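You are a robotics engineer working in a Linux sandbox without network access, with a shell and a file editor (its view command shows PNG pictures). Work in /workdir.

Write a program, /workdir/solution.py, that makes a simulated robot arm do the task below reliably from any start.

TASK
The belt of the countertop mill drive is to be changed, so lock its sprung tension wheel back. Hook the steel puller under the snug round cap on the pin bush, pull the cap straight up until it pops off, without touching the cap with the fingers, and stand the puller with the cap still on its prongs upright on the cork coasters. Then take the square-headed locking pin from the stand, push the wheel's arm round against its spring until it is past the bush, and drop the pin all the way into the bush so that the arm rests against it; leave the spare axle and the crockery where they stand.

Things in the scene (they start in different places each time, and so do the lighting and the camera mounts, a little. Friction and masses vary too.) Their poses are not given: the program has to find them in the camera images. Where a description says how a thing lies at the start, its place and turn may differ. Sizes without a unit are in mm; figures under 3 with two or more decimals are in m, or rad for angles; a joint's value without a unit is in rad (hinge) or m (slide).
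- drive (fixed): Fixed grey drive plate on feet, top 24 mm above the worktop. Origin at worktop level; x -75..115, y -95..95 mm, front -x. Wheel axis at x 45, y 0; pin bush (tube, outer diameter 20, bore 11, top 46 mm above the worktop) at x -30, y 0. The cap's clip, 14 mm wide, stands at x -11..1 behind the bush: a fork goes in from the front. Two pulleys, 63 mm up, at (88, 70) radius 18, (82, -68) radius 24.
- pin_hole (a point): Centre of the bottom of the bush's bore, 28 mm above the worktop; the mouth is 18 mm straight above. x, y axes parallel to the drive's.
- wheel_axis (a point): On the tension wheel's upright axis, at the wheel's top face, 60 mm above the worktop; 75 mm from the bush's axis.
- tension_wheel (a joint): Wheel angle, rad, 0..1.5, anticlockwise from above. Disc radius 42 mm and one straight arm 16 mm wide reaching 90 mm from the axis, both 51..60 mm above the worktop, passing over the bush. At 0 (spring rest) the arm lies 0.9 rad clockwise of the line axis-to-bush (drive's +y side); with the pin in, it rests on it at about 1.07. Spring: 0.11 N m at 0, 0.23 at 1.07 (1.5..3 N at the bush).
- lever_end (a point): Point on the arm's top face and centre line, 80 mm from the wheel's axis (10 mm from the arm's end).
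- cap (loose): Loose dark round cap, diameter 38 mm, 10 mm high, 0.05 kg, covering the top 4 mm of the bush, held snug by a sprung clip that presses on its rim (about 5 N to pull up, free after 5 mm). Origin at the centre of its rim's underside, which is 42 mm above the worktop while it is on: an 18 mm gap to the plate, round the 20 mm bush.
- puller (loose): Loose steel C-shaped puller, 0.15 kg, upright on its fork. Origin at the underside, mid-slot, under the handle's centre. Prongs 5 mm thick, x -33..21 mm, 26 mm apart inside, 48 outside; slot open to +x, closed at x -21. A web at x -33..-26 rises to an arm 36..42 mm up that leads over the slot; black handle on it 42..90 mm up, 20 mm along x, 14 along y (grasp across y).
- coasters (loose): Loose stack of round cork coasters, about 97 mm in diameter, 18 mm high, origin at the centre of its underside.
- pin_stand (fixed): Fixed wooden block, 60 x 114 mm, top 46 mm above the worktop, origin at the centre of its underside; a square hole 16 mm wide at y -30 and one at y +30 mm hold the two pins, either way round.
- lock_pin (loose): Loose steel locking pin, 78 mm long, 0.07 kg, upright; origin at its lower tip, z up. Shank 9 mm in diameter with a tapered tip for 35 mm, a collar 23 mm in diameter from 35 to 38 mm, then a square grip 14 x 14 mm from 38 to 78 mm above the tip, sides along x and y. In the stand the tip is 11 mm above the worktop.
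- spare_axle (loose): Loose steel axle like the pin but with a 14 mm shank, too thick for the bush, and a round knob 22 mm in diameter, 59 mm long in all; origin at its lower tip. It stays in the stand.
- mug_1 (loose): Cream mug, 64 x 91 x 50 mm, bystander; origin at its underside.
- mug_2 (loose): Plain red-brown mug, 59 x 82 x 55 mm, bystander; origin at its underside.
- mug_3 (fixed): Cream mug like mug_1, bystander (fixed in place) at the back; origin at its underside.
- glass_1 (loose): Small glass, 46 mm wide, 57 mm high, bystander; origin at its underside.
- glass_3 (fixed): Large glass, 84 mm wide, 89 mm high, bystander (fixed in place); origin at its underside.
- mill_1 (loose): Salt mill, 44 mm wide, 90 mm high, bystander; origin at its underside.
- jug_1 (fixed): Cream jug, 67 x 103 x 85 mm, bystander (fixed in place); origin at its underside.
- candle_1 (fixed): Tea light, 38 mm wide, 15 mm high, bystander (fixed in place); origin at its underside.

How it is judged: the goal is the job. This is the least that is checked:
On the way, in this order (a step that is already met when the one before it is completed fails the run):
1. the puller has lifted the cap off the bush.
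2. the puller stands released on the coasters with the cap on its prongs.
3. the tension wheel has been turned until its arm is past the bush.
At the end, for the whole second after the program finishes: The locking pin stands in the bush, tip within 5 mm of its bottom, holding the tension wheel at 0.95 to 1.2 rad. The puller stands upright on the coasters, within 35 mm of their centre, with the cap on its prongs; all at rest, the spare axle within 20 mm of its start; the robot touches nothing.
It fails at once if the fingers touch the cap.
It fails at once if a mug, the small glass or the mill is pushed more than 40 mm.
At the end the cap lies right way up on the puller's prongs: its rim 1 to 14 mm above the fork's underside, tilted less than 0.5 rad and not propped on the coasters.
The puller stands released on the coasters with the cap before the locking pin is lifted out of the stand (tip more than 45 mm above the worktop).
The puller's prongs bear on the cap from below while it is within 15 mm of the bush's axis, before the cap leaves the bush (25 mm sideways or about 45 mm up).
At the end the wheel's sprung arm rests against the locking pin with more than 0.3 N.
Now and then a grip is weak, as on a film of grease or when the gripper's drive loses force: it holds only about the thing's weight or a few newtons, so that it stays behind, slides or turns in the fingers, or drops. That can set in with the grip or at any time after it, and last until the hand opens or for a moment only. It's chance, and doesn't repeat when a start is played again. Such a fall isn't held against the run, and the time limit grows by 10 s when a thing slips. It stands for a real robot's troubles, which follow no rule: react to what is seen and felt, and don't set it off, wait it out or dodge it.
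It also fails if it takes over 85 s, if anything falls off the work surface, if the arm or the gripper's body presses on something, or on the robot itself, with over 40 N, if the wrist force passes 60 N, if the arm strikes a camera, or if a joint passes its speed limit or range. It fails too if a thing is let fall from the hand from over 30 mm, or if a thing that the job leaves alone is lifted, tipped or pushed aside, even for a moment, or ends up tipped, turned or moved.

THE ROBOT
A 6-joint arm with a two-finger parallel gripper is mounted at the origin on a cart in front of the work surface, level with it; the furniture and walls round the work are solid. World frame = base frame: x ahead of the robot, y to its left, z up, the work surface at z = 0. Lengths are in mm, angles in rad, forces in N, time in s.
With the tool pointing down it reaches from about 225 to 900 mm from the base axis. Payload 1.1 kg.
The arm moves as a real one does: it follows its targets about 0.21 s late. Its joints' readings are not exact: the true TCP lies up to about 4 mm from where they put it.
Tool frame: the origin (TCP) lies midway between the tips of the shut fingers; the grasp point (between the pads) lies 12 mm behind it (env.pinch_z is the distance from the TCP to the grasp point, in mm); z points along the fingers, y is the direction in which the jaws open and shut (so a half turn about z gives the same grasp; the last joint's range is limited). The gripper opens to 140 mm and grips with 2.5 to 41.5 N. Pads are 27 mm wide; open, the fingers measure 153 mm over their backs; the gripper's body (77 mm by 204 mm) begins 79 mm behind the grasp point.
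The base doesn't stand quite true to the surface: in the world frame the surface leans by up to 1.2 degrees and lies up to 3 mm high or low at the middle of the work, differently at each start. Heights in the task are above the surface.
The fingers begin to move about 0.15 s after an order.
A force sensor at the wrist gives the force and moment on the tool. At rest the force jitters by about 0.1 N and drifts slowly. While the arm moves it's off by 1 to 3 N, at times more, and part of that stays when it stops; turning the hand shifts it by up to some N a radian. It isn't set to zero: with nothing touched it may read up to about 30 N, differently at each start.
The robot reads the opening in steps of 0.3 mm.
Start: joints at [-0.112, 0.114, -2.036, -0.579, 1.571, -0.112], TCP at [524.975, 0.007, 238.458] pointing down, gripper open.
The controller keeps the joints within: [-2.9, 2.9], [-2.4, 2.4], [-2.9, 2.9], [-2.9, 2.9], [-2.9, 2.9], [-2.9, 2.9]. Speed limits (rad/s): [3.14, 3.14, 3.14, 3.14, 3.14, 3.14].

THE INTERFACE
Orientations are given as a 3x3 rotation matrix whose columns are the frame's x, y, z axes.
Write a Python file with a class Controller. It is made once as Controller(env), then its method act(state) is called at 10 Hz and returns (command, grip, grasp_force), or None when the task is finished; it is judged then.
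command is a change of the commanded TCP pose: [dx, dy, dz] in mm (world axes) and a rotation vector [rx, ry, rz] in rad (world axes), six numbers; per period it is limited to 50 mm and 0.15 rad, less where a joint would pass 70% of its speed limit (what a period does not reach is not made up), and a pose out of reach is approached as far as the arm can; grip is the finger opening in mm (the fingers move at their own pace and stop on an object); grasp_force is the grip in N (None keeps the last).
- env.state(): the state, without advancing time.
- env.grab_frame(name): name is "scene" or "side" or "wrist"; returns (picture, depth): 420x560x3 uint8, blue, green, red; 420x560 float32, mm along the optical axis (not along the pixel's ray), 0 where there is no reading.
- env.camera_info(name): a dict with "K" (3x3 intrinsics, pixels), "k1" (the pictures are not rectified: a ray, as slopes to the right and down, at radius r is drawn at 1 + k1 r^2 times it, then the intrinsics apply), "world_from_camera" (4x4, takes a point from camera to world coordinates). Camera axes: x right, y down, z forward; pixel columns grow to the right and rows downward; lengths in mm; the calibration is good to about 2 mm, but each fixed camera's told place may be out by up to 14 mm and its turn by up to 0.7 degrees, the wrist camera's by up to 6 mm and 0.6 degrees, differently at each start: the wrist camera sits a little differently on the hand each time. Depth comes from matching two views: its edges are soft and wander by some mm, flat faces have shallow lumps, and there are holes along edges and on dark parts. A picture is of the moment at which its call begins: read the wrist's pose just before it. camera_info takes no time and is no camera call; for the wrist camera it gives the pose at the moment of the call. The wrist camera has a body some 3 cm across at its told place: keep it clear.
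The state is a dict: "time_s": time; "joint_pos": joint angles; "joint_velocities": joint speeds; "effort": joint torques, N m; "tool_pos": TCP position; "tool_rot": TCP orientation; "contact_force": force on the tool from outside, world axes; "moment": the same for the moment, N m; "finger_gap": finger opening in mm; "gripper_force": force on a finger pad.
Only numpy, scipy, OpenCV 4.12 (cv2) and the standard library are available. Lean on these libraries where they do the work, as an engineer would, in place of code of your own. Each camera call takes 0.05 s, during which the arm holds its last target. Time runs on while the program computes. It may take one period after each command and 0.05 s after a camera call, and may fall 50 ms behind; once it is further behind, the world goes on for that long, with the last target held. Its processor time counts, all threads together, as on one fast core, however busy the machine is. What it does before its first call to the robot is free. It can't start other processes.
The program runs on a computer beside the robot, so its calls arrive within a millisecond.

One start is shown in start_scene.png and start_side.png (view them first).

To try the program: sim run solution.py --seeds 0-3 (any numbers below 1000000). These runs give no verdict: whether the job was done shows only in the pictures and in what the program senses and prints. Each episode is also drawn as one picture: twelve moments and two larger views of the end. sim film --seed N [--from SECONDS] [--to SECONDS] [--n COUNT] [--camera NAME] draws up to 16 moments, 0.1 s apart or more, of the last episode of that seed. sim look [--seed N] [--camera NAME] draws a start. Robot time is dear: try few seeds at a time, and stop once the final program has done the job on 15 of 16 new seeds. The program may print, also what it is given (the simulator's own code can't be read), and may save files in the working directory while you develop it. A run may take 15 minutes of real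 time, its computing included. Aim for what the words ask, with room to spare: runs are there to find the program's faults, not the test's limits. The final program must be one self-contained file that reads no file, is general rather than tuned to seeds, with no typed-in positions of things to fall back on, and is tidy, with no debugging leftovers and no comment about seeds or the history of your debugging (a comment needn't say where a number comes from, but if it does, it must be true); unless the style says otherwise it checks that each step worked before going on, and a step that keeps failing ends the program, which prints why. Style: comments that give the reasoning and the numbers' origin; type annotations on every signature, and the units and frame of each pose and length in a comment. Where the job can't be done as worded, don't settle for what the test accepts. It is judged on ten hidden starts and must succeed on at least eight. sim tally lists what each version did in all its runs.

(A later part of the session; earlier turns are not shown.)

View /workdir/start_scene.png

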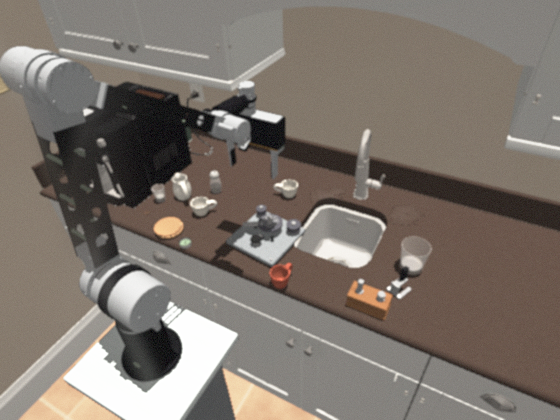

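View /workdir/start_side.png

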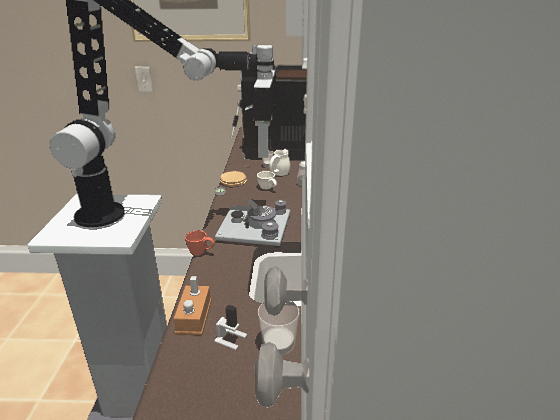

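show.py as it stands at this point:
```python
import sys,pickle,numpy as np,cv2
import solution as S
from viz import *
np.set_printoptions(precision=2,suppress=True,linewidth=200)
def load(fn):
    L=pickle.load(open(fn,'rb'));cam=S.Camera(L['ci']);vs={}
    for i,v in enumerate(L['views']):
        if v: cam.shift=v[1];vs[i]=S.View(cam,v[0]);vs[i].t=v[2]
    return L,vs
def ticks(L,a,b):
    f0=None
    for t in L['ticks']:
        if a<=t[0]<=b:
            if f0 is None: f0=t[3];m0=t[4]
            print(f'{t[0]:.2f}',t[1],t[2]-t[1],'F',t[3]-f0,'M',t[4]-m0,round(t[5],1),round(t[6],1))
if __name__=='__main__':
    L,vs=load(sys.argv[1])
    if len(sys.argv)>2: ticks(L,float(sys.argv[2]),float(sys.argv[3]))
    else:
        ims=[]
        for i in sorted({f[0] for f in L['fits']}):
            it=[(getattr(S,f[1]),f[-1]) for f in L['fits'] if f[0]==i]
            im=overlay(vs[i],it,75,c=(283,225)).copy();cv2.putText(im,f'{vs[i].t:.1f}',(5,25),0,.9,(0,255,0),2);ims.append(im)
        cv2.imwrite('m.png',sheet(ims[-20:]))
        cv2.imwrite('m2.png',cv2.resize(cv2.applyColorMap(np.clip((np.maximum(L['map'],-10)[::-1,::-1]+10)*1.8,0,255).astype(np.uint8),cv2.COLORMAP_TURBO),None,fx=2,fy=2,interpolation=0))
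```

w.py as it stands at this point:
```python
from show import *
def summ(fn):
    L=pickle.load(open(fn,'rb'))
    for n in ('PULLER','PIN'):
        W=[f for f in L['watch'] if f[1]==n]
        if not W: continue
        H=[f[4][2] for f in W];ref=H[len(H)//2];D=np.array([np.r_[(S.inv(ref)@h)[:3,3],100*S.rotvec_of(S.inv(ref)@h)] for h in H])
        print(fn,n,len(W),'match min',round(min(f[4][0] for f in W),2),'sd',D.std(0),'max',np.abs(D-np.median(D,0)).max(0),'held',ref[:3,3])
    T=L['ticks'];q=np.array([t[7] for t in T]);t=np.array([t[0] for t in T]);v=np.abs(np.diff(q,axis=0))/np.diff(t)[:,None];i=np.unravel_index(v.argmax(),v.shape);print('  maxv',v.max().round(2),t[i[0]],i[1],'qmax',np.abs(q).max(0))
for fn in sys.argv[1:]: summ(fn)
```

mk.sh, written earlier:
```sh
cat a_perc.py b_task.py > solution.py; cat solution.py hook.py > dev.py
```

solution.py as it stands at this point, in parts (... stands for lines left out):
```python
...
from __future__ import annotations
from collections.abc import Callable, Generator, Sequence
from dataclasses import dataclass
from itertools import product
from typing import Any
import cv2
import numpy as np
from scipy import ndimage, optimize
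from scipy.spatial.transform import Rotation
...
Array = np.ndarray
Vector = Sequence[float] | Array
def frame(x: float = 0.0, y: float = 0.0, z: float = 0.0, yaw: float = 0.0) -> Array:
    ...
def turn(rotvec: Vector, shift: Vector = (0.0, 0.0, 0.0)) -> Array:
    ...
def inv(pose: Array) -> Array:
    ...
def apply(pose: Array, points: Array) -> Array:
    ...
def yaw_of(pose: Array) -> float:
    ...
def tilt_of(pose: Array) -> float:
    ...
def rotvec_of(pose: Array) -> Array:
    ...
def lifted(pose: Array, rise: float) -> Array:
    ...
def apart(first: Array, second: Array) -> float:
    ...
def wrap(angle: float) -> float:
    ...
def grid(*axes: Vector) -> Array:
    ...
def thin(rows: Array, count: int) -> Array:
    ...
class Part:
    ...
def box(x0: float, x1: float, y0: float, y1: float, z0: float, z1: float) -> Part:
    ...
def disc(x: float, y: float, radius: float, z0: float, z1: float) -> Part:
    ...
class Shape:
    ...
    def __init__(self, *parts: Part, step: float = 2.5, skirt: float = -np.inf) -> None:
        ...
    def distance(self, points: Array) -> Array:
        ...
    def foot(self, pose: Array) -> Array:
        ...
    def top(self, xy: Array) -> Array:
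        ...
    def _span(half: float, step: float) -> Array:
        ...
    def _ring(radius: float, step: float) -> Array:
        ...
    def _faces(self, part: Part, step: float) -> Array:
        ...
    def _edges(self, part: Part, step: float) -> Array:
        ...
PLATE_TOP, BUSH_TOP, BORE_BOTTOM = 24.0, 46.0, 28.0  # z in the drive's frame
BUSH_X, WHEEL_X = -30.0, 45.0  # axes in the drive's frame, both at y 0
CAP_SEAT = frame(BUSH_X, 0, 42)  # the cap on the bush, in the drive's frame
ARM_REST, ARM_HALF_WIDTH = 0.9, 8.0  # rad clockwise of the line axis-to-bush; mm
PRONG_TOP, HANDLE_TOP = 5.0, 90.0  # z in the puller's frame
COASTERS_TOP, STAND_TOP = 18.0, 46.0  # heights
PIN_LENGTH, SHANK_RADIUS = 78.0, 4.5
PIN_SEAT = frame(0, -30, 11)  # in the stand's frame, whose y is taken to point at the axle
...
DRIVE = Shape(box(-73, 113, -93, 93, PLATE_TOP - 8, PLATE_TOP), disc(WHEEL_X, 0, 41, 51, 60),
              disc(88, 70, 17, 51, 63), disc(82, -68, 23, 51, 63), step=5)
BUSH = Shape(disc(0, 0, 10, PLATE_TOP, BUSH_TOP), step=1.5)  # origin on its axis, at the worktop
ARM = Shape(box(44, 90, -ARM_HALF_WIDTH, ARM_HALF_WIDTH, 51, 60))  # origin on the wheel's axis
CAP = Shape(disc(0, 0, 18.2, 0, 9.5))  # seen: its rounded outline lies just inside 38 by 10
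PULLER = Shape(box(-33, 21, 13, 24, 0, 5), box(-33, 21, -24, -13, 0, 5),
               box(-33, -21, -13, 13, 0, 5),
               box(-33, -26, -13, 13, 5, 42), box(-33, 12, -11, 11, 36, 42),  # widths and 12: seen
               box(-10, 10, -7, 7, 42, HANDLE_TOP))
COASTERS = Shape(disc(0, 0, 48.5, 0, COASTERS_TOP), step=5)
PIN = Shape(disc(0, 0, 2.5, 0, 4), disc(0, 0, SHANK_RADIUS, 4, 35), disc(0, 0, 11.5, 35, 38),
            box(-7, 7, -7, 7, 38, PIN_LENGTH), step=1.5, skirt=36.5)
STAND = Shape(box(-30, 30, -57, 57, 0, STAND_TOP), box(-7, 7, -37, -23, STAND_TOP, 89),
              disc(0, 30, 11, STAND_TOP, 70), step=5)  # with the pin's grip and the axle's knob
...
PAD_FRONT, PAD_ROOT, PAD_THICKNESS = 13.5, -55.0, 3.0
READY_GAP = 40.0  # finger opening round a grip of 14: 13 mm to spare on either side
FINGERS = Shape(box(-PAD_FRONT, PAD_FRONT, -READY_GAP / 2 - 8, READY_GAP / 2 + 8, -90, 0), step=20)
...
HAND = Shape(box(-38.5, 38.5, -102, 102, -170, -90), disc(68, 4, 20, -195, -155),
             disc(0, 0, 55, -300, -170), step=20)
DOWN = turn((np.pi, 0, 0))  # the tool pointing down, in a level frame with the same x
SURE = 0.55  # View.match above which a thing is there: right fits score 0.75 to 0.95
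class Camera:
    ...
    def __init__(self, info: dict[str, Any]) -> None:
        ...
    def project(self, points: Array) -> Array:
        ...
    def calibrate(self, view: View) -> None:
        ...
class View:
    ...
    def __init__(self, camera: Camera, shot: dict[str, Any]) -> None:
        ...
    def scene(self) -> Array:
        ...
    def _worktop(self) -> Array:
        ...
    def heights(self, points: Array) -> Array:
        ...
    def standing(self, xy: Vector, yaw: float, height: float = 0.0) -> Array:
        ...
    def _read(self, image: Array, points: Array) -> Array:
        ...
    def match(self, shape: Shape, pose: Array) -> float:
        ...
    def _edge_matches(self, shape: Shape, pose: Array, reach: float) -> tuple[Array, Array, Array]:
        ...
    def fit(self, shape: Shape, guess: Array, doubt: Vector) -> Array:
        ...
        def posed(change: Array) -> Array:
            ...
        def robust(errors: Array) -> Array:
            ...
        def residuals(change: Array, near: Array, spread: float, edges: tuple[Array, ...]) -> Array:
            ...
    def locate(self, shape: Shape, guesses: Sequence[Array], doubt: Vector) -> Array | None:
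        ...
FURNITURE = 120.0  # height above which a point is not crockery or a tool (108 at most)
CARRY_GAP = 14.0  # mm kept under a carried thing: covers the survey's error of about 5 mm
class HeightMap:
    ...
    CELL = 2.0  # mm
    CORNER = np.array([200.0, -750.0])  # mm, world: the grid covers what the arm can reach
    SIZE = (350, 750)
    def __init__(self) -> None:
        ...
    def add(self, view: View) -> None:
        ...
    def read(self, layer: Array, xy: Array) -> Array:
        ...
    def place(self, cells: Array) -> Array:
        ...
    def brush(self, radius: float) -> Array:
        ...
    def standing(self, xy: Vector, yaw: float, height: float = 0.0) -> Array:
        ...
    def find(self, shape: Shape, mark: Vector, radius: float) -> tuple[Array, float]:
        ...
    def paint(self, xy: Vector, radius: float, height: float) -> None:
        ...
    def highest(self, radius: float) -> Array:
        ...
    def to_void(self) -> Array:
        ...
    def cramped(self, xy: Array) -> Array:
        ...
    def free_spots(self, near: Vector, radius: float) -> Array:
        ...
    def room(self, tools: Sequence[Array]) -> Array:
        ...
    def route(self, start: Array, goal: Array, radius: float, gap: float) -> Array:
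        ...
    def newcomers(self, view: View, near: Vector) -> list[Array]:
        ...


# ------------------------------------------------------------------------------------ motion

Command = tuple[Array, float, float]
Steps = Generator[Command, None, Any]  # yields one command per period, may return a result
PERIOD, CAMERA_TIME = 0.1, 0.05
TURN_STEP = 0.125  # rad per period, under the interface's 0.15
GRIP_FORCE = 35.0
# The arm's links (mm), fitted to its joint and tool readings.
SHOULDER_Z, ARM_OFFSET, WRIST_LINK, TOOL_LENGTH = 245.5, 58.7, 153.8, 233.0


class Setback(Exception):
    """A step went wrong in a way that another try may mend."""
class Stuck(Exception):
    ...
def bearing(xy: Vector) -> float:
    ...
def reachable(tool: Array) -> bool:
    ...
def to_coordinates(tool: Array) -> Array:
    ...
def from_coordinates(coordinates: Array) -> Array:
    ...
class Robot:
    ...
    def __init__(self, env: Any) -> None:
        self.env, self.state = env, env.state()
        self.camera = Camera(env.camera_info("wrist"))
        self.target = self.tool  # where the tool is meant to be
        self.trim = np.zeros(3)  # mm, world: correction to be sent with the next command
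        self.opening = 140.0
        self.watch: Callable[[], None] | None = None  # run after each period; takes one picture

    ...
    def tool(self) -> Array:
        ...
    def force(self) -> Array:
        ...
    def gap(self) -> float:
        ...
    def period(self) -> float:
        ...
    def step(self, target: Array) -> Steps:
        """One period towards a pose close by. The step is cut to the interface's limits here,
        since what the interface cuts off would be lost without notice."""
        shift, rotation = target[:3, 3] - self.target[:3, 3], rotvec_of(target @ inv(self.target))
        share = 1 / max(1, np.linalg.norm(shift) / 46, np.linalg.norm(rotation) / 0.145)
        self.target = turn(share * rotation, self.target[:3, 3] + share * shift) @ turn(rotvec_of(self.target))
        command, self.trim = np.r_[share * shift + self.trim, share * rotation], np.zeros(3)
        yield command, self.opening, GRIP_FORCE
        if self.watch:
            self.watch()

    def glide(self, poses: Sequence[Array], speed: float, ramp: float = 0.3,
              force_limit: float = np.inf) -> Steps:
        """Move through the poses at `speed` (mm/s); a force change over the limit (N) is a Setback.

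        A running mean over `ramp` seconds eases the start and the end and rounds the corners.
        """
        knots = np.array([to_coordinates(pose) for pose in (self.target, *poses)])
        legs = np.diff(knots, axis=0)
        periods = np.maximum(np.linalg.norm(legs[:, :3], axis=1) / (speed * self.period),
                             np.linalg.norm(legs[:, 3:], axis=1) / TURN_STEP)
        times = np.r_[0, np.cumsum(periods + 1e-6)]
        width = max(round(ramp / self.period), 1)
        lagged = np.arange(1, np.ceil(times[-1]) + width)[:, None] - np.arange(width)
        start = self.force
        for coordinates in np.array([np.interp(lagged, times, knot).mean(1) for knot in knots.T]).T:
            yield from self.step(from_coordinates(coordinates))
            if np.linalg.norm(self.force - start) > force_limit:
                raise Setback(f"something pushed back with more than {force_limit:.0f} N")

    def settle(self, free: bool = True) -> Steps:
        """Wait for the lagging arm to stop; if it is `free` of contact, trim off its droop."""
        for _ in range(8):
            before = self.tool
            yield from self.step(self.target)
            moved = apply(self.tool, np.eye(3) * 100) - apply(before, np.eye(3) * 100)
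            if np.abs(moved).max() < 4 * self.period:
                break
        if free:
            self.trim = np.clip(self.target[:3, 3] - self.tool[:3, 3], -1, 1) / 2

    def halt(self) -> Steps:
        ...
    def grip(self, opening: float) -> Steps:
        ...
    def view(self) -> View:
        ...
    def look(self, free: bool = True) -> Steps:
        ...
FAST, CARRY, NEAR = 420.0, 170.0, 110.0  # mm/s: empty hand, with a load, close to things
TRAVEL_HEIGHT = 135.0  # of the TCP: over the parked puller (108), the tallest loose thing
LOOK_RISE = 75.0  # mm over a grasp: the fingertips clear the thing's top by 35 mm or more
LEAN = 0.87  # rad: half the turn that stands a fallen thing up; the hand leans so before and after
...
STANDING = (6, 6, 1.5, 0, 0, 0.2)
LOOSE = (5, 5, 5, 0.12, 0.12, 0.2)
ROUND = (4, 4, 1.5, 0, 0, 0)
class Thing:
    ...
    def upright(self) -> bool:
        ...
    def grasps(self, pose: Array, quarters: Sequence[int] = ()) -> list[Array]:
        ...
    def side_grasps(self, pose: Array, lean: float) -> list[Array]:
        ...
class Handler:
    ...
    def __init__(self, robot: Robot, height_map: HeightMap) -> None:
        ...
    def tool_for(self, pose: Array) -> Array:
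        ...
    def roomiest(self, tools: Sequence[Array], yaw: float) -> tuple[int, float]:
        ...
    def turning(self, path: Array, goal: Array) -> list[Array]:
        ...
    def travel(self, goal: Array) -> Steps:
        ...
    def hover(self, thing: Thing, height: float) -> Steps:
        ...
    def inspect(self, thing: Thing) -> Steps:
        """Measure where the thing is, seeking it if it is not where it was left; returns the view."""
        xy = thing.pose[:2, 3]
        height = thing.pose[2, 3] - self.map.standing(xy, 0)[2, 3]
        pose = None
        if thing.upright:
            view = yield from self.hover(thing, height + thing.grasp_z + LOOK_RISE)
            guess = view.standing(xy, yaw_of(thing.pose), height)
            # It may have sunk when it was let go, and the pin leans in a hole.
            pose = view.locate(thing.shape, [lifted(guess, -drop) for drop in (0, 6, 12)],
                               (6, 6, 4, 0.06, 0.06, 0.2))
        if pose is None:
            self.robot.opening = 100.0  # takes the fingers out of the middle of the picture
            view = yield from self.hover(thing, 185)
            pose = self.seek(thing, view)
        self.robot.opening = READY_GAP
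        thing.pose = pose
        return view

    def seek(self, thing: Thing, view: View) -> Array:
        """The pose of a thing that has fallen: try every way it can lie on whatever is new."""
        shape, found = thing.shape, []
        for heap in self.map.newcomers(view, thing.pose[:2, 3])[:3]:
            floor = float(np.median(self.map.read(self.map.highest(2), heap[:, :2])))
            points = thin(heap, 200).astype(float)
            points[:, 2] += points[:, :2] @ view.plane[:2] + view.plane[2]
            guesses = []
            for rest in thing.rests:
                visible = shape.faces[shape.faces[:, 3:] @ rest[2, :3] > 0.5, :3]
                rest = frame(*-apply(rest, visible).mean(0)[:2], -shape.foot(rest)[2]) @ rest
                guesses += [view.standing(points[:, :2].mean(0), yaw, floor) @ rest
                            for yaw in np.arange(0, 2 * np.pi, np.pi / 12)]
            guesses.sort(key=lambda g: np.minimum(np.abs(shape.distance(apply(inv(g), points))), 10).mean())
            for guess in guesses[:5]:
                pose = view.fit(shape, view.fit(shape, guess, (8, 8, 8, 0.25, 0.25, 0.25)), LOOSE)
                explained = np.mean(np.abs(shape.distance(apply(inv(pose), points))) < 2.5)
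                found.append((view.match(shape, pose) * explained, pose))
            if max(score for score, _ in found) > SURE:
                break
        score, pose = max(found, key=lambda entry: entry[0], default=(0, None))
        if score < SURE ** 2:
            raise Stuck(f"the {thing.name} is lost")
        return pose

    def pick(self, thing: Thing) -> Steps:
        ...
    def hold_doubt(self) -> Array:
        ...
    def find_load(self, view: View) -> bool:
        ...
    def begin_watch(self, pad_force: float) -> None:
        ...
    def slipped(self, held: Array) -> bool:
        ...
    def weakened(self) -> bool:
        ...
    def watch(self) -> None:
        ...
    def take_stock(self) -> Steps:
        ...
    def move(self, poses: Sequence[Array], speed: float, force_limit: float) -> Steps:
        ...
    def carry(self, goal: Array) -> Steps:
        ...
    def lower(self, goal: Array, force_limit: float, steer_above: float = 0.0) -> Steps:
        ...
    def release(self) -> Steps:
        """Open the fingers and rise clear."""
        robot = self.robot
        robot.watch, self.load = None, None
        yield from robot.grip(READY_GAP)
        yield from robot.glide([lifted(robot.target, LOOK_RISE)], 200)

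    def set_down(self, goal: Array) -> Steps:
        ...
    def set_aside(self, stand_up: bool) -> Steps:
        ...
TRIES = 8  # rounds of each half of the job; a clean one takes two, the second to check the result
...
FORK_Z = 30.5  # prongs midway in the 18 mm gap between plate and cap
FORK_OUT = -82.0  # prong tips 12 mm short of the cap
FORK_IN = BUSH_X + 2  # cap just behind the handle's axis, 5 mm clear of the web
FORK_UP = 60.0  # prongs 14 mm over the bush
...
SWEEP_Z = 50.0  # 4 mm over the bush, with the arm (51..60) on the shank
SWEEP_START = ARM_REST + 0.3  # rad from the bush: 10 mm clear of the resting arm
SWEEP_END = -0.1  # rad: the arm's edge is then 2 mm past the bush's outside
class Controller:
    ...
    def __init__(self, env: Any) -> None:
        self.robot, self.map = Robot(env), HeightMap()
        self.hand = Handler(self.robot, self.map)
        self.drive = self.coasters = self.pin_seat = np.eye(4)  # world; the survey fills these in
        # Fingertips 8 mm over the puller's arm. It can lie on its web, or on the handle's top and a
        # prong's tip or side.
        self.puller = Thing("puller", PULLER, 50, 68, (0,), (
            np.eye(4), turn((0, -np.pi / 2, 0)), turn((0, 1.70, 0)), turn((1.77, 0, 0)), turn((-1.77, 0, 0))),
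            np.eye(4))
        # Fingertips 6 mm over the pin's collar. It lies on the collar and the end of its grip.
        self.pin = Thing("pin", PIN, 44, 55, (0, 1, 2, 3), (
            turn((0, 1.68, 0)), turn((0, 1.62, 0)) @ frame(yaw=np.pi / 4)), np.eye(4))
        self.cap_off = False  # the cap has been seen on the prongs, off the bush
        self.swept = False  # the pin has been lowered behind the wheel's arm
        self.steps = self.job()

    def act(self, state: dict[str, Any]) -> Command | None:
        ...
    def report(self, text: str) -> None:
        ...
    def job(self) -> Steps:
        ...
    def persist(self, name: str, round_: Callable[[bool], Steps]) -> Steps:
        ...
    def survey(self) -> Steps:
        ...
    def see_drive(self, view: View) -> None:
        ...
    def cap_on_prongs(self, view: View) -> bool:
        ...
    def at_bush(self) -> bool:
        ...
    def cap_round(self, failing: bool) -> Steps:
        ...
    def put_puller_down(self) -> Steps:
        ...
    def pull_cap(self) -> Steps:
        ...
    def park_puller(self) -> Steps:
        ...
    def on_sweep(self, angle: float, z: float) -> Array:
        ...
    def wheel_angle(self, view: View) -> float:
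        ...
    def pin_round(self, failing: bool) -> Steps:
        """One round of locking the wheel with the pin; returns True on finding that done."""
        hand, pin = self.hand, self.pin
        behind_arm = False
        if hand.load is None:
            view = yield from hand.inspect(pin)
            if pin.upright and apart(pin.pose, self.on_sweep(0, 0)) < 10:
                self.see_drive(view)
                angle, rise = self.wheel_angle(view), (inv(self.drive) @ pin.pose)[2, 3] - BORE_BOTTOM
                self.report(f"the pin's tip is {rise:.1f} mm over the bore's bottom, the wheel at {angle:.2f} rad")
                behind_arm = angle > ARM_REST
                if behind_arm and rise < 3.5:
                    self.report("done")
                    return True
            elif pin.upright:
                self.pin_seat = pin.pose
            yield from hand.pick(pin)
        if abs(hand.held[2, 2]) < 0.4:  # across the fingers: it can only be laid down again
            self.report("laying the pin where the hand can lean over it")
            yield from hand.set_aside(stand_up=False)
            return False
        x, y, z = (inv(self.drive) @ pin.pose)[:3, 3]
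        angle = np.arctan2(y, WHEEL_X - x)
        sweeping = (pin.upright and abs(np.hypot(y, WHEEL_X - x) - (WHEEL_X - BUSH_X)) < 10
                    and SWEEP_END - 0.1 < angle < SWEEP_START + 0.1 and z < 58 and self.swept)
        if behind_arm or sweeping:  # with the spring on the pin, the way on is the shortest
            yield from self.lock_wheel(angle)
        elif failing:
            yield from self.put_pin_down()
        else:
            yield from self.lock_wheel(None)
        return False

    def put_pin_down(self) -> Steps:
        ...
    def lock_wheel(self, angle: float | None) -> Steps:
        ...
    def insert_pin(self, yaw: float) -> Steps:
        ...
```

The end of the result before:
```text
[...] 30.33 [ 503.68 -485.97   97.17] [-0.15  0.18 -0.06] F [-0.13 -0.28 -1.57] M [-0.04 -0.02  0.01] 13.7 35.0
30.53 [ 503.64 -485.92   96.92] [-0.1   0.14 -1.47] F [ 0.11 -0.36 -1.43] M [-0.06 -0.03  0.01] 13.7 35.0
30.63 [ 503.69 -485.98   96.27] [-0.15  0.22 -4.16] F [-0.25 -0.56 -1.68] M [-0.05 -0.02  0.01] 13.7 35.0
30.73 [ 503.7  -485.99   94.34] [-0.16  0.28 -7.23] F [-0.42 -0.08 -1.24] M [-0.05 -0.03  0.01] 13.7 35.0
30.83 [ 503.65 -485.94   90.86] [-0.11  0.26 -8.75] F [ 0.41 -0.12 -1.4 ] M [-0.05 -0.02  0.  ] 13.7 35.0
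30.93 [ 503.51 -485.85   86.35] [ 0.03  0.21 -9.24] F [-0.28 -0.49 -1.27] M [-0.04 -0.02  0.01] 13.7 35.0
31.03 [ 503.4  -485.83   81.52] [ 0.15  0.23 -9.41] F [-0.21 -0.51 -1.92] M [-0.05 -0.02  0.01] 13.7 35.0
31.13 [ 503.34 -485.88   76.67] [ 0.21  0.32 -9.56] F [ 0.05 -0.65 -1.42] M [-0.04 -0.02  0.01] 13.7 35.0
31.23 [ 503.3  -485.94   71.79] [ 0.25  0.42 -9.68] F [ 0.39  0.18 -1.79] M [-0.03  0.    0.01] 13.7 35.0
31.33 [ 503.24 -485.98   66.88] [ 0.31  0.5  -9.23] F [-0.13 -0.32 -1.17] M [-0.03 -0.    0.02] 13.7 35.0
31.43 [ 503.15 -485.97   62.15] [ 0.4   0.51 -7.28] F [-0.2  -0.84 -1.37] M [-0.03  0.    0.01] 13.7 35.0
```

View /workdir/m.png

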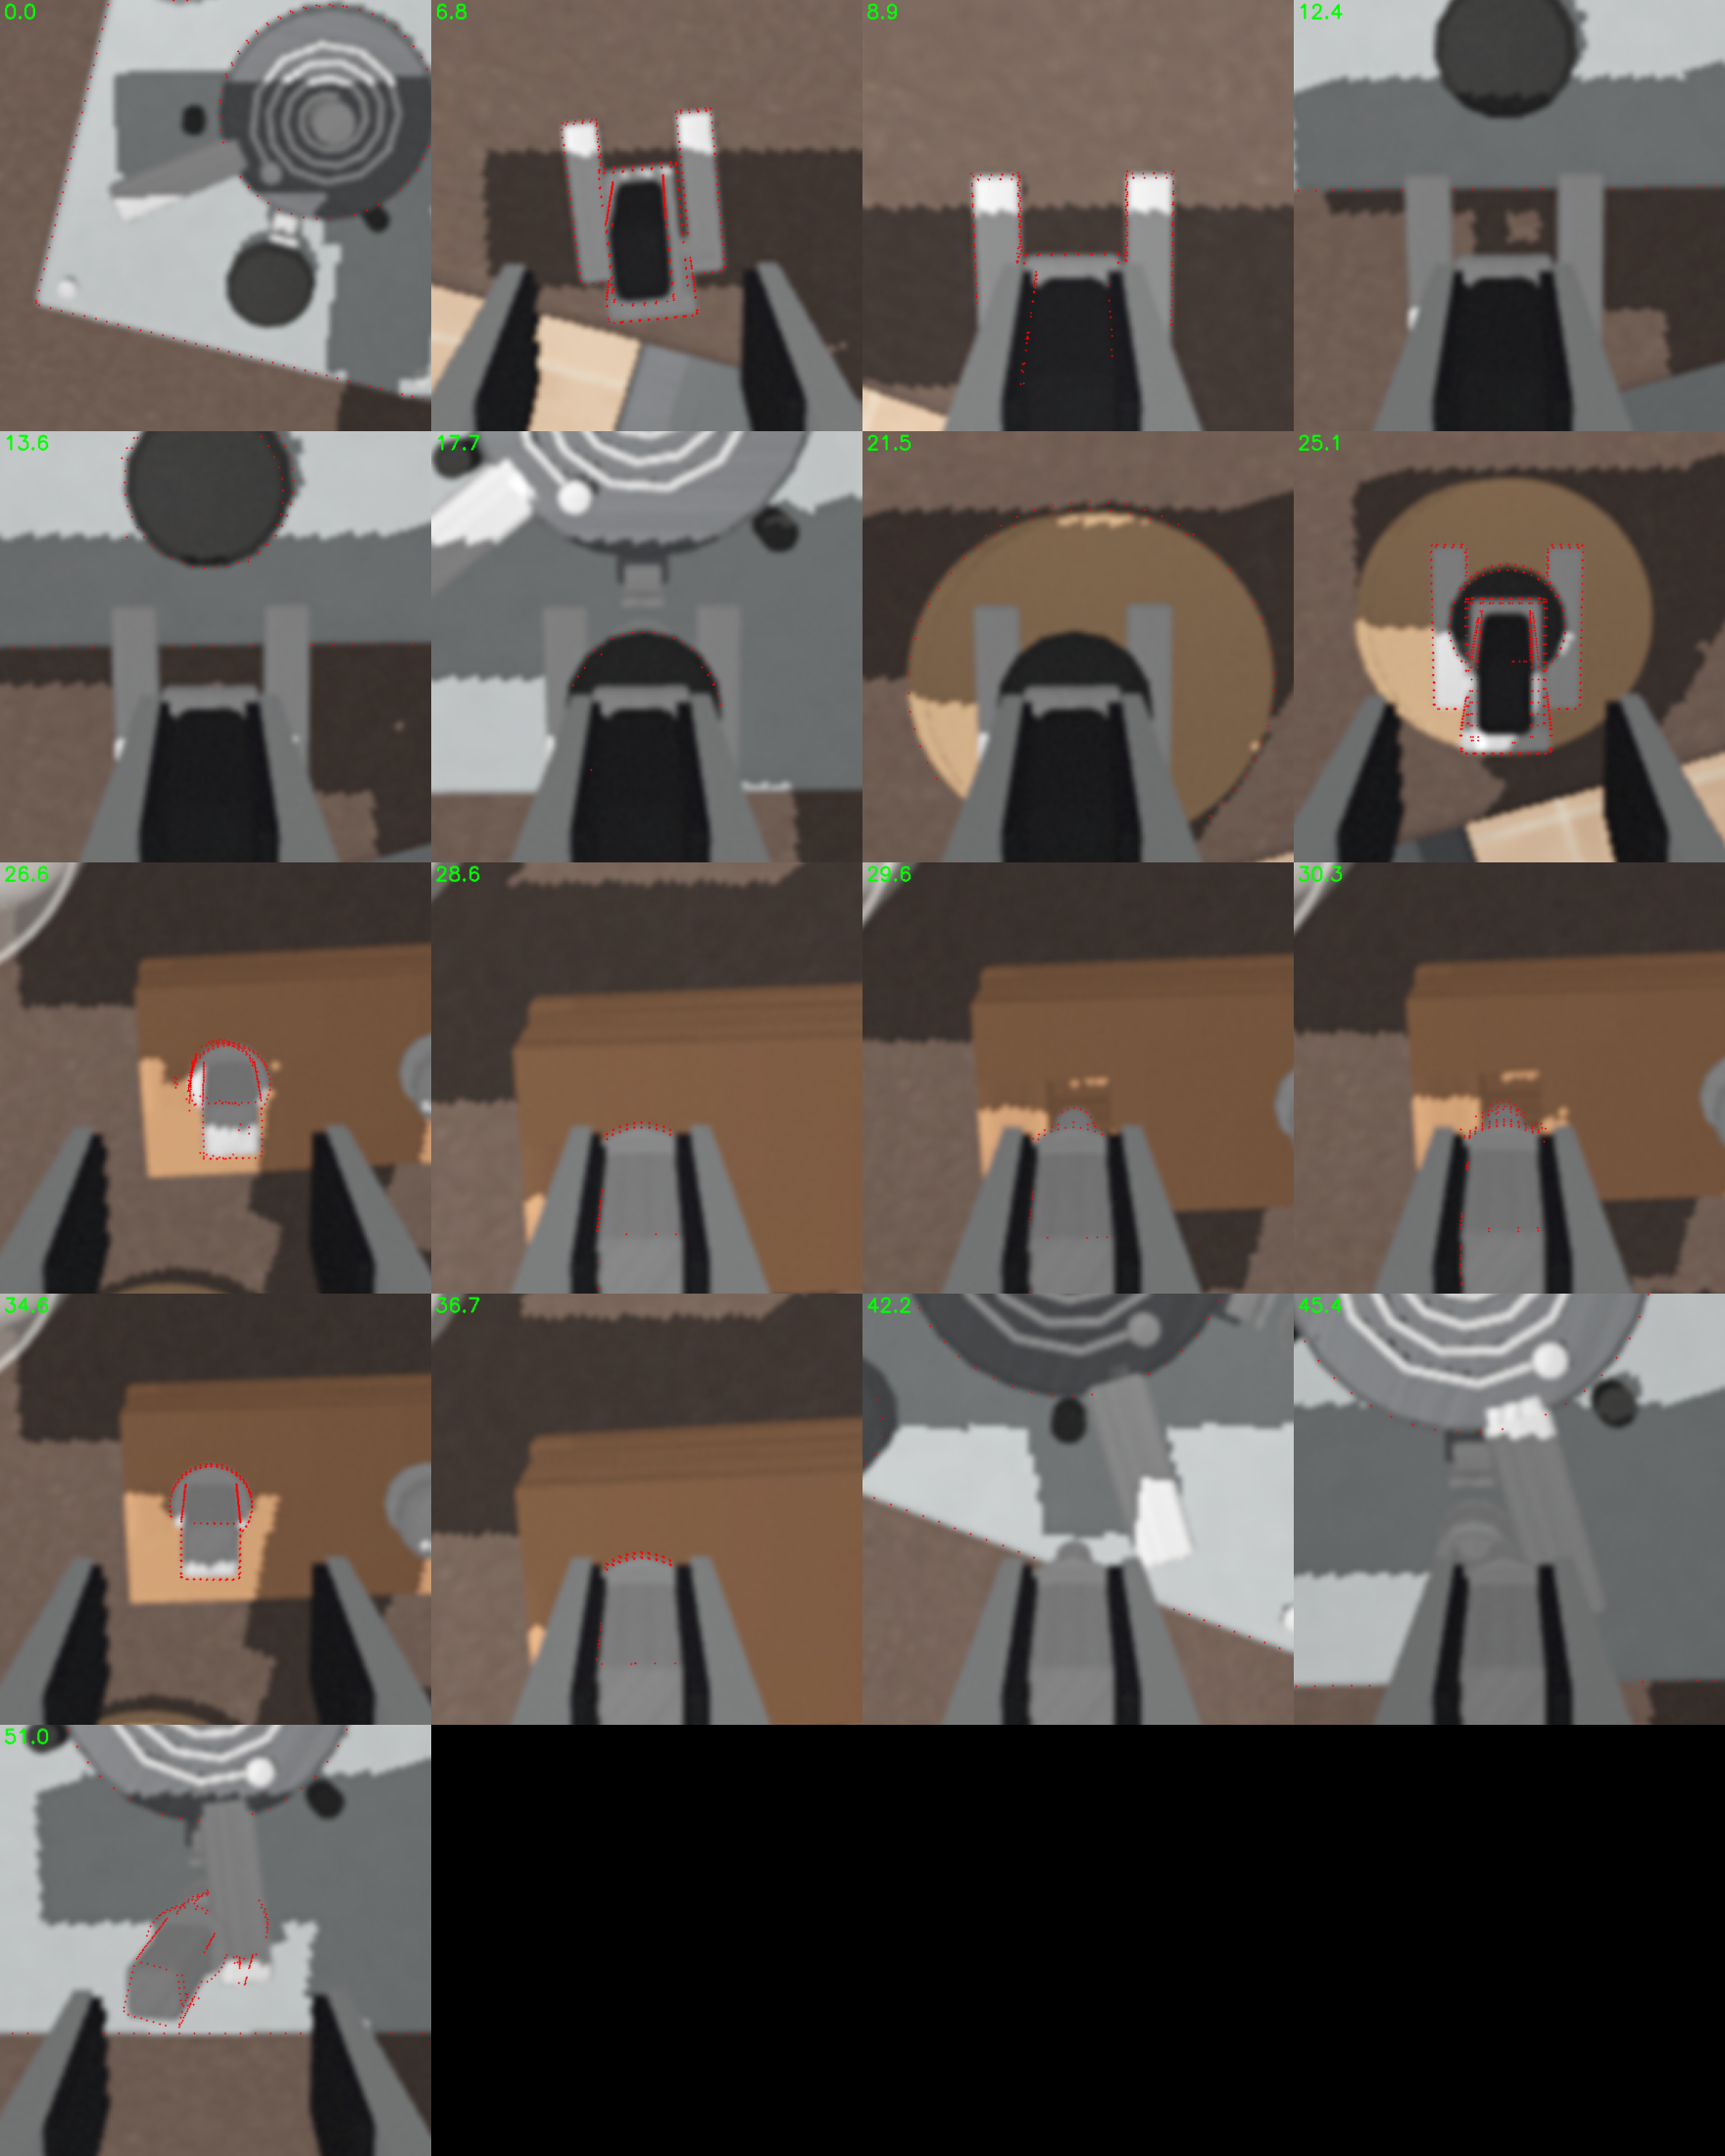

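```bash
cd /workdir; cat > ed.py <<'E'
class Ed:
    def __init__(s,fn): s.fn=fn; s.s=open(fn).read()
    def __call__(s,a,b):
        assert s.s.count(a)==1,(s.s.count(a),a)
        s.s=s.s.replace(a,b); open(s.fn,'w').write(s.s)
E
python3 - <<'E'
from ed import Ed
r=Ed('b_task.py')
r('''TURN_STEP = 0.125  # rad per period, under the interface's 0.15
''','''TURN_STEP = 0.125  # rad per period: the interface allows the tool 0.15 and a joint 0.22
''')
r('''        periods = np.maximum(np.linalg.norm(legs[:, :3], axis=1) / (speed * self.period),
                             np.linalg.norm(legs[:, 3:], axis=1) / TURN_STEP)
''','''        last_joint = np.abs(legs[:, 3] - np.diff([bearing(knot) for knot in knots]))
        periods = np.maximum(np.linalg.norm(legs[:, :3], axis=1) / (speed * self.period),
                             np.maximum(np.linalg.norm(legs[:, 3:], axis=1), 0.8 * last_joint) / TURN_STEP)
''')
r('''        self.trim = np.zeros(3)  # mm, world: correction to be sent with the next command''','''        self.trim = np.zeros(6)  # correction to be added to the next command''')
r('''        command, self.trim = np.r_[share * shift + self.trim, share * rotation], np.zeros(3)''','''        command, self.trim = share * np.r_[shift, rotation] + self.trim, np.zeros(6)''')
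r('''            self.trim = np.clip(self.target[:3, 3] - self.tool[:3, 3], -1, 1) / 2
''','''            shift, rotation = self.target[:3, 3] - self.tool[:3, 3], rotvec_of(self.target @ inv(self.tool))
            self.trim = np.r_[np.clip(shift / 2, -2, 2), np.clip(rotation / 2, -0.004, 0.004)]
''')
r('''            pose = view.locate(thing.shape, [lifted(guess, -drop) for drop in (0, 6, 12)],
                               (6, 6, 4, 0.06, 0.06, 0.2))
''','''            guesses = [lifted(guess, -drop) for drop in (0, 6, 12)]
            guesses += [guess @ turn(0.16 * np.array([np.cos(k), np.sin(k), 0])) for k in np.arange(8) * np.pi / 4]
            pose = view.locate(thing.shape, guesses, (6, 6, 4, 0.04, 0.04, 0.2))
''')
r('''            floor = float(np.median(self.map.read(self.map.highest(2), heap[:, :2])))
            points = thin(heap, 200).astype(float)
            points[:, 2] += points[:, :2] @ view.plane[:2] + view.plane[2]
            guesses = []
            for rest in thing.rests:
                visible = shape.faces[shape.faces[:, 3:] @ rest[2, :3] > 0.5, :3]
                rest = frame(*-apply(rest, visible).mean(0)[:2], -shape.foot(rest)[2]) @ rest
                guesses += [view.standing(points[:, :2].mean(0), yaw, floor) @ rest
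                            for yaw in np.arange(0, 2 * np.pi, np.pi / 12)]
''','''            points = thin(heap, 200).astype(float)
            points[:, 2] += points[:, :2] @ view.plane[:2] + view.plane[2]
            guesses = []
            for rest in thing.rests:  # put the middle of what faces upwards on the heap's middle
                upward = apply(rest, shape.faces[shape.faces[:, 3:] @ rest[2, :3] > 0.5, :3])
                upward = upward[upward[:, 2] > shape.foot(rest)[2] + 6]
                guesses += [frame(*points.mean(0), yaw) @ frame(*-upward.mean(0)) @ rest
                            for yaw in np.arange(0, 2 * np.pi, np.pi / 12)]
''')
r('''        yield from robot.grip(READY_GAP)
        yield from robot.glide([lifted(robot.target, LOOK_RISE)], 200)
''','''        # Gently at first and then wide: the spring leans the pin over by about 14 mm at its top.
        for opening in robot.gap + np.array([4, 10, 18]):
            robot.opening = opening
            yield from robot.step(robot.target)
        yield from robot.grip(READY_GAP + 14)
        yield from robot.glide([lifted(robot.target, LOOK_RISE)], 200)
''')
r('''        # Fingertips 6 mm over the pin's collar. It lies on the collar and the end of its grip.
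        self.pin = Thing("pin", PIN, 44, 55, (0, 1, 2, 3), (
            turn((0, 1.68, 0)), turn((0, 1.62, 0)) @ frame(yaw=np.pi / 4)), np.eye(4))
''','''        # Fingertips 6 mm over the pin's collar. It lies on the collar and the end of its grip (1.68 rad
        # from upright), or leans on something at any angle.
        self.pin = Thing("pin", PIN, 44, 55, (0, 1, 2, 3), tuple(
            turn((0, lean, 0)) @ frame(yaw=roll)
            for lean, roll in product((0.2, 0.7, 1.2, 1.68, 2.0), (0, np.pi / 4))), np.eye(4))
''')
r('''            elif pin.upright:
''','''            elif tilt_of(pin.pose) < 0.08 and apart(pin.pose, self.pin_seat) < 15:
''')
E
sh mk.sh; cat > t.py <<'E'
from show import *
E
rm d/run_*; sim run dev.py --seeds 2-9; python3 w.py d/run_*
```

```text
seed 2: ran (45.95 s, 0.85 s of it while the program computed)
  peaks (forces smoothed over 0.04 s; joint_speed as a share of its limit): {'wrist_N': 17.64, 'joint_speed': 0.39}
  printed:
      4.0 s  drive at [476. -28.], yaw -0.28 (misfit 0.35)
      4.0 s  puller at [ 408. -344.], yaw -2.48 (misfit 0.23)
      4.0 s  coaster stack at [ 426. -471.], yaw -2.48 (misfit 0.16)
      4.0 s  pin stand at [449. 183.], yaw 0.00 (misfit 0.24)
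     19.1 s  the cap is off
     27.3 s  the puller stands with the cap 5 mm from the coasters' centre
     44.5 s  the pin's tip is -0.2 mm over the bore's bottom, the wheel at 1.02 rad
     44.5 s  done
    d/run_31385.pkl
seed 3: ran (45.09 s, 0.89 s of it while the program computed)
  peaks (forces smoothed over 0.04 s; joint_speed as a share of its limit): {'wrist_N': 20.79, 'joint_speed': 0.38}
  printed:
      4.0 s  drive at [490.  83.], yaw 0.00 (misfit 0.33)
      4.0 s  puller at [423. 231.], yaw -0.08 (misfit 0.21)
      4.0 s  coaster stack at [ 431. -265.], yaw 1.40 (misfit 0.17)
      4.0 s  pin stand at [ 411. -448.], yaw 0.50 (misfit 0.27)
     16.8 s  the cap is off
     24.2 s  the puller stands with the cap 4 mm from the coasters' centre
     43.6 s  the pin's tip is -0.5 mm over the bore's bottom, the wheel at 1.01 rad
     43.6 s  done
    d/run_31668.pkl
seed 4: ran (46.48 s, 1.03 s of it while the program computed)
  peaks (forces smoothed over 0.04 s; joint_speed as a share of its limit): {'wrist_N': 15.58, 'joint_speed': 0.43}
  printed:
      4.0 s  drive at [509. -12.], yaw -0.28 (misfit 0.36)
      4.0 s  puller at [ 385. -398.], yaw 0.00 (misfit 0.32)
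      4.0 s  coaster stack at [372. 306.], yaw 2.60 (misfit 0.19)
      4.0 s  pin stand at [ 427. -503.], yaw 3.10 (misfit 0.25)
     17.5 s  the cap is off
     24.8 s  the puller stands with the cap 5 mm from the coasters' centre
     45.0 s  the pin's tip is -0.6 mm over the bore's bottom, the wheel at 1.02 rad
     45.0 s  done
    d/run_28159.pkl
seed 5: ran (47.54 s, 0.84 s of it while the program computed)
  peaks (forces smoothed over 0.04 s; joint_speed as a share of its limit): {'wrist_N': 17.41, 'joint_speed': 0.42}
  printed:
      4.0 s  drive at [482.  16.], yaw -0.18 (misfit 0.33)
      4.0 s  puller at [ 450. -244.], yaw -2.78 (misfit 0.27)
      4.0 s  coaster stack at [ 419. -459.], yaw 0.40 (misfit 0.16)
      4.0 s  pin stand at [396. 271.], yaw -2.98 (misfit 0.22)
     19.7 s  the cap is off
     27.8 s  the puller stands with the cap 6 mm from the coasters' centre
     46.1 s  the pin's tip is -0.4 mm over the bore's bottom, the wheel at 1.01 rad
     46.1 s  done
    d/run_29233.pkl
seed 6: ran (46.21 s, 0.91 s of it while the program computed)
  peaks (forces smoothed over 0.04 s; joint_speed as a share of its limit): {'wrist_N': 17.17, 'joint_speed': 0.41}
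  printed:
      4.0 s  drive at [486. -25.], yaw -0.08 (misfit 0.36)
      4.0 s  puller at [ 423. -374.], yaw 1.10 (misfit 0.29)
      4.0 s  coaster stack at [ 437. -539.], yaw -1.98 (misfit 0.18)
      4.0 s  pin stand at [454. 224.], yaw -2.58 (misfit 0.21)
     17.4 s  the cap is off
     26.0 s  the puller stands with the cap 5 mm from the coasters' centre
     44.7 s  the pin's tip is -0.4 mm over the bore's bottom, the wheel at 1.02 rad
     44.7 s  done
    d/run_27016.pkl
seed 7: ran (46.65 s, 0.9 s of it while the program computed)
  peaks (forces smoothed over 0.04 s; joint_speed as a share of its limit): {'wrist_N': 12.1, 'joint_speed': 0.36}
  printed:
      4.0 s  drive at [589.  26.], yaw -0.18 (misfit 0.33)
      4.0 s  puller at [390. 300.], yaw -0.18 (misfit 0.28)
      4.0 s  coaster stack at [ 424. -507.], yaw 2.80 (misfit 0.17)
      4.0 s  pin stand at [ 440. -309.], yaw -2.98 (misfit 0.24)
     17.8 s  the cap is off
     26.9 s  the puller stands with the cap 4 mm from the coasters' centre
     45.2 s  the pin's tip is -0.3 mm over the bore's bottom, the wheel at 1.01 rad
     45.2 s  done
    d/run_32797.pkl
seed 8: stopped at 57.97 s: the program stopped with an error, or used up its computing time (57.97 s, 1.42 s of it while the program computed)
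  peaks (forces smoothed over 0.04 s; joint_speed as a share of its limit): {'wrist_N': 19.76, 'joint_speed': 0.37}
  printed:
    Traceback (most recent call last):
      File "/workdir/dev.py", line 1361, in _a
        n=f"d/run_{abs(int(self.robot.env.camera_info('scene')['world_from_camera'][0][3]*100))}.pkl"; _pk.dump(_LOG,open(n,'wb')); print(n)
                                                                                                       ~~~~~~~~^^^^^^^^^^^^^^^^^^^
    OSError: [Errno 27] File too large
      4.0 s  drive at [535. -33.], yaw 0.20 (misfit 0.35)
      4.0 s  puller at [440. 243.], yaw -0.28 (misfit 0.24)
      4.0 s  coaster stack at [ 391. -293.], yaw -3.08 (misfit 0.17)
      4.0 s  pin stand at [ 533. -478.], yaw -2.88 (misfit 0.24)
     10.6 s  setback: the puller has moved in the fingers
     25.5 s  the cap is off
     32.5 s  the puller stands with the cap 5 mm from the coasters' centre
     36.5 s  setback: the grip on the pin has weakened
     57.9 s  the pin's tip is -0.3 mm over the bore's bottom, the wheel at 1.01 rad
     57.9 s  done
seed 9: ran (43.67 s, 0.77 s of it while the program computed)
  peaks (forces smoothed over 0.04 s; joint_speed as a share of its limit): {'wrist_N': 17.98, 'joint_speed': 0.47}
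  printed:
      4.0 s  drive at [530.  -7.], yaw 0.10 (misfit 0.34)
      4.0 s  puller at [ 527. -464.], yaw 0.40 (misfit 0.30)
      4.0 s  coaster stack at [ 421. -419.], yaw 2.50 (misfit 0.16)
      4.0 s  pin stand at [461. 170.], yaw -0.58 (misfit 0.20)
     18.0 s  the cap is off
     25.8 s  the puller stands with the cap 6 mm from the coasters' centre
     42.2 s  the pin's tip is -0.5 mm over the bore's bottom, the wheel at 1.02 rad
     42.2 s  done
    d/run_29927.pkl
seed 2 drawn, picture: /workdir/pics/film_18_2.png
seed 3 drawn, picture: /workdir/pics/film_18_3.png
seed 4 drawn, picture: /workdir/pics/film_18_4.png
seed 5 drawn, picture: /workdir/pics/film_18_5.png
seed 6 drawn, picture: /workdir/pics/film_18_6.png
seed 7 drawn, picture: /workdir/pics/film_18_7.png
seed 8 drawn, picture: /workdir/pics/film_18_8.png
seed 9 drawn, picture: /workdir/pics/film_18_9.png
8 run
d/run_27016.pkl PULLER 90 match min 0.8 sd [0.3  0.14 0.08 0.2  0.46 0.38] max [0.82 0.4  0.22 0.59 1.09 1.38] held [-1.11  0.12 49.36]
d/run_27016.pkl PIN 74 match min 0.89 sd [0.24 0.19 0.06 0.25 0.39 0.34] max [1.07 0.63 0.14 0.78 2.09 0.84] held [ 0.37  0.11 43.75]
  maxv 1.27 5.1333 5 qmax [0.97 0.72 2.45 1.15 1.59 1.97]
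d/run_28159.pkl PULLER 85 match min 0.75 sd [0.18 0.28 0.05 0.37 0.32 0.55] max [0.5  0.68 0.14 1.48 1.07 1.41] held [-1.49 -0.25 49.53]
d/run_28159.pkl PIN 84 match min 0.89 sd [0.2  0.15 0.05 0.19 0.29 0.29] max [0.58 0.38 0.2  0.61 0.86 0.76] held [ 0.28  0.47 43.94]
  maxv 1.33 25.8417 5 qmax [0.92 0.64 2.47 1.23 1.59 1.41]
d/run_29233.pkl PULLER 94 match min 0.79 sd [0.19 0.17 0.06 0.27 0.39 1.04] max [0.45 0.54 0.17 0.64 1.02 2.61] held [ 0.42 -0.05 49.12]
d/run_29233.pkl PIN 72 match min 0.89 sd [0.21 0.2  0.07 0.28 0.27 0.24] max [0.66 0.46 0.28 0.62 0.81 0.57] held [ 0.38  0.18 43.72]
  maxv 1.33 5.425 5 qmax [0.93 0.62 2.52 1.19 1.62 2.16]
d/run_29927.pkl PULLER 91 match min 0.76 sd [0.28 0.26 0.07 0.43 0.43 0.38] max [0.78 0.79 0.19 1.21 1.34 1.1 ] held [-0.78  0.05 49.62]
d/run_29927.pkl PIN 63 match min 0.88 sd [0.23 0.14 0.06 0.19 0.37 0.62] max [0.82 0.39 0.16 0.53 1.36 1.22] held [-0.    0.25 43.96]
  maxv 1.47 27.2667 5 qmax [0.88 0.74 2.4  1.19 1.58 1.2 ]
Traceback (most recent call last):
  File "/workdir/w.py", line 10, in <module>
    for fn in sys.argv[1:]: summ(fn)
                            ~~~~^^^^
  File "/workdir/w.py", line 3, in summ
    L=pickle.load(open(fn,'rb'))
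_pickle.UnpicklingError: pickle data was truncated
```

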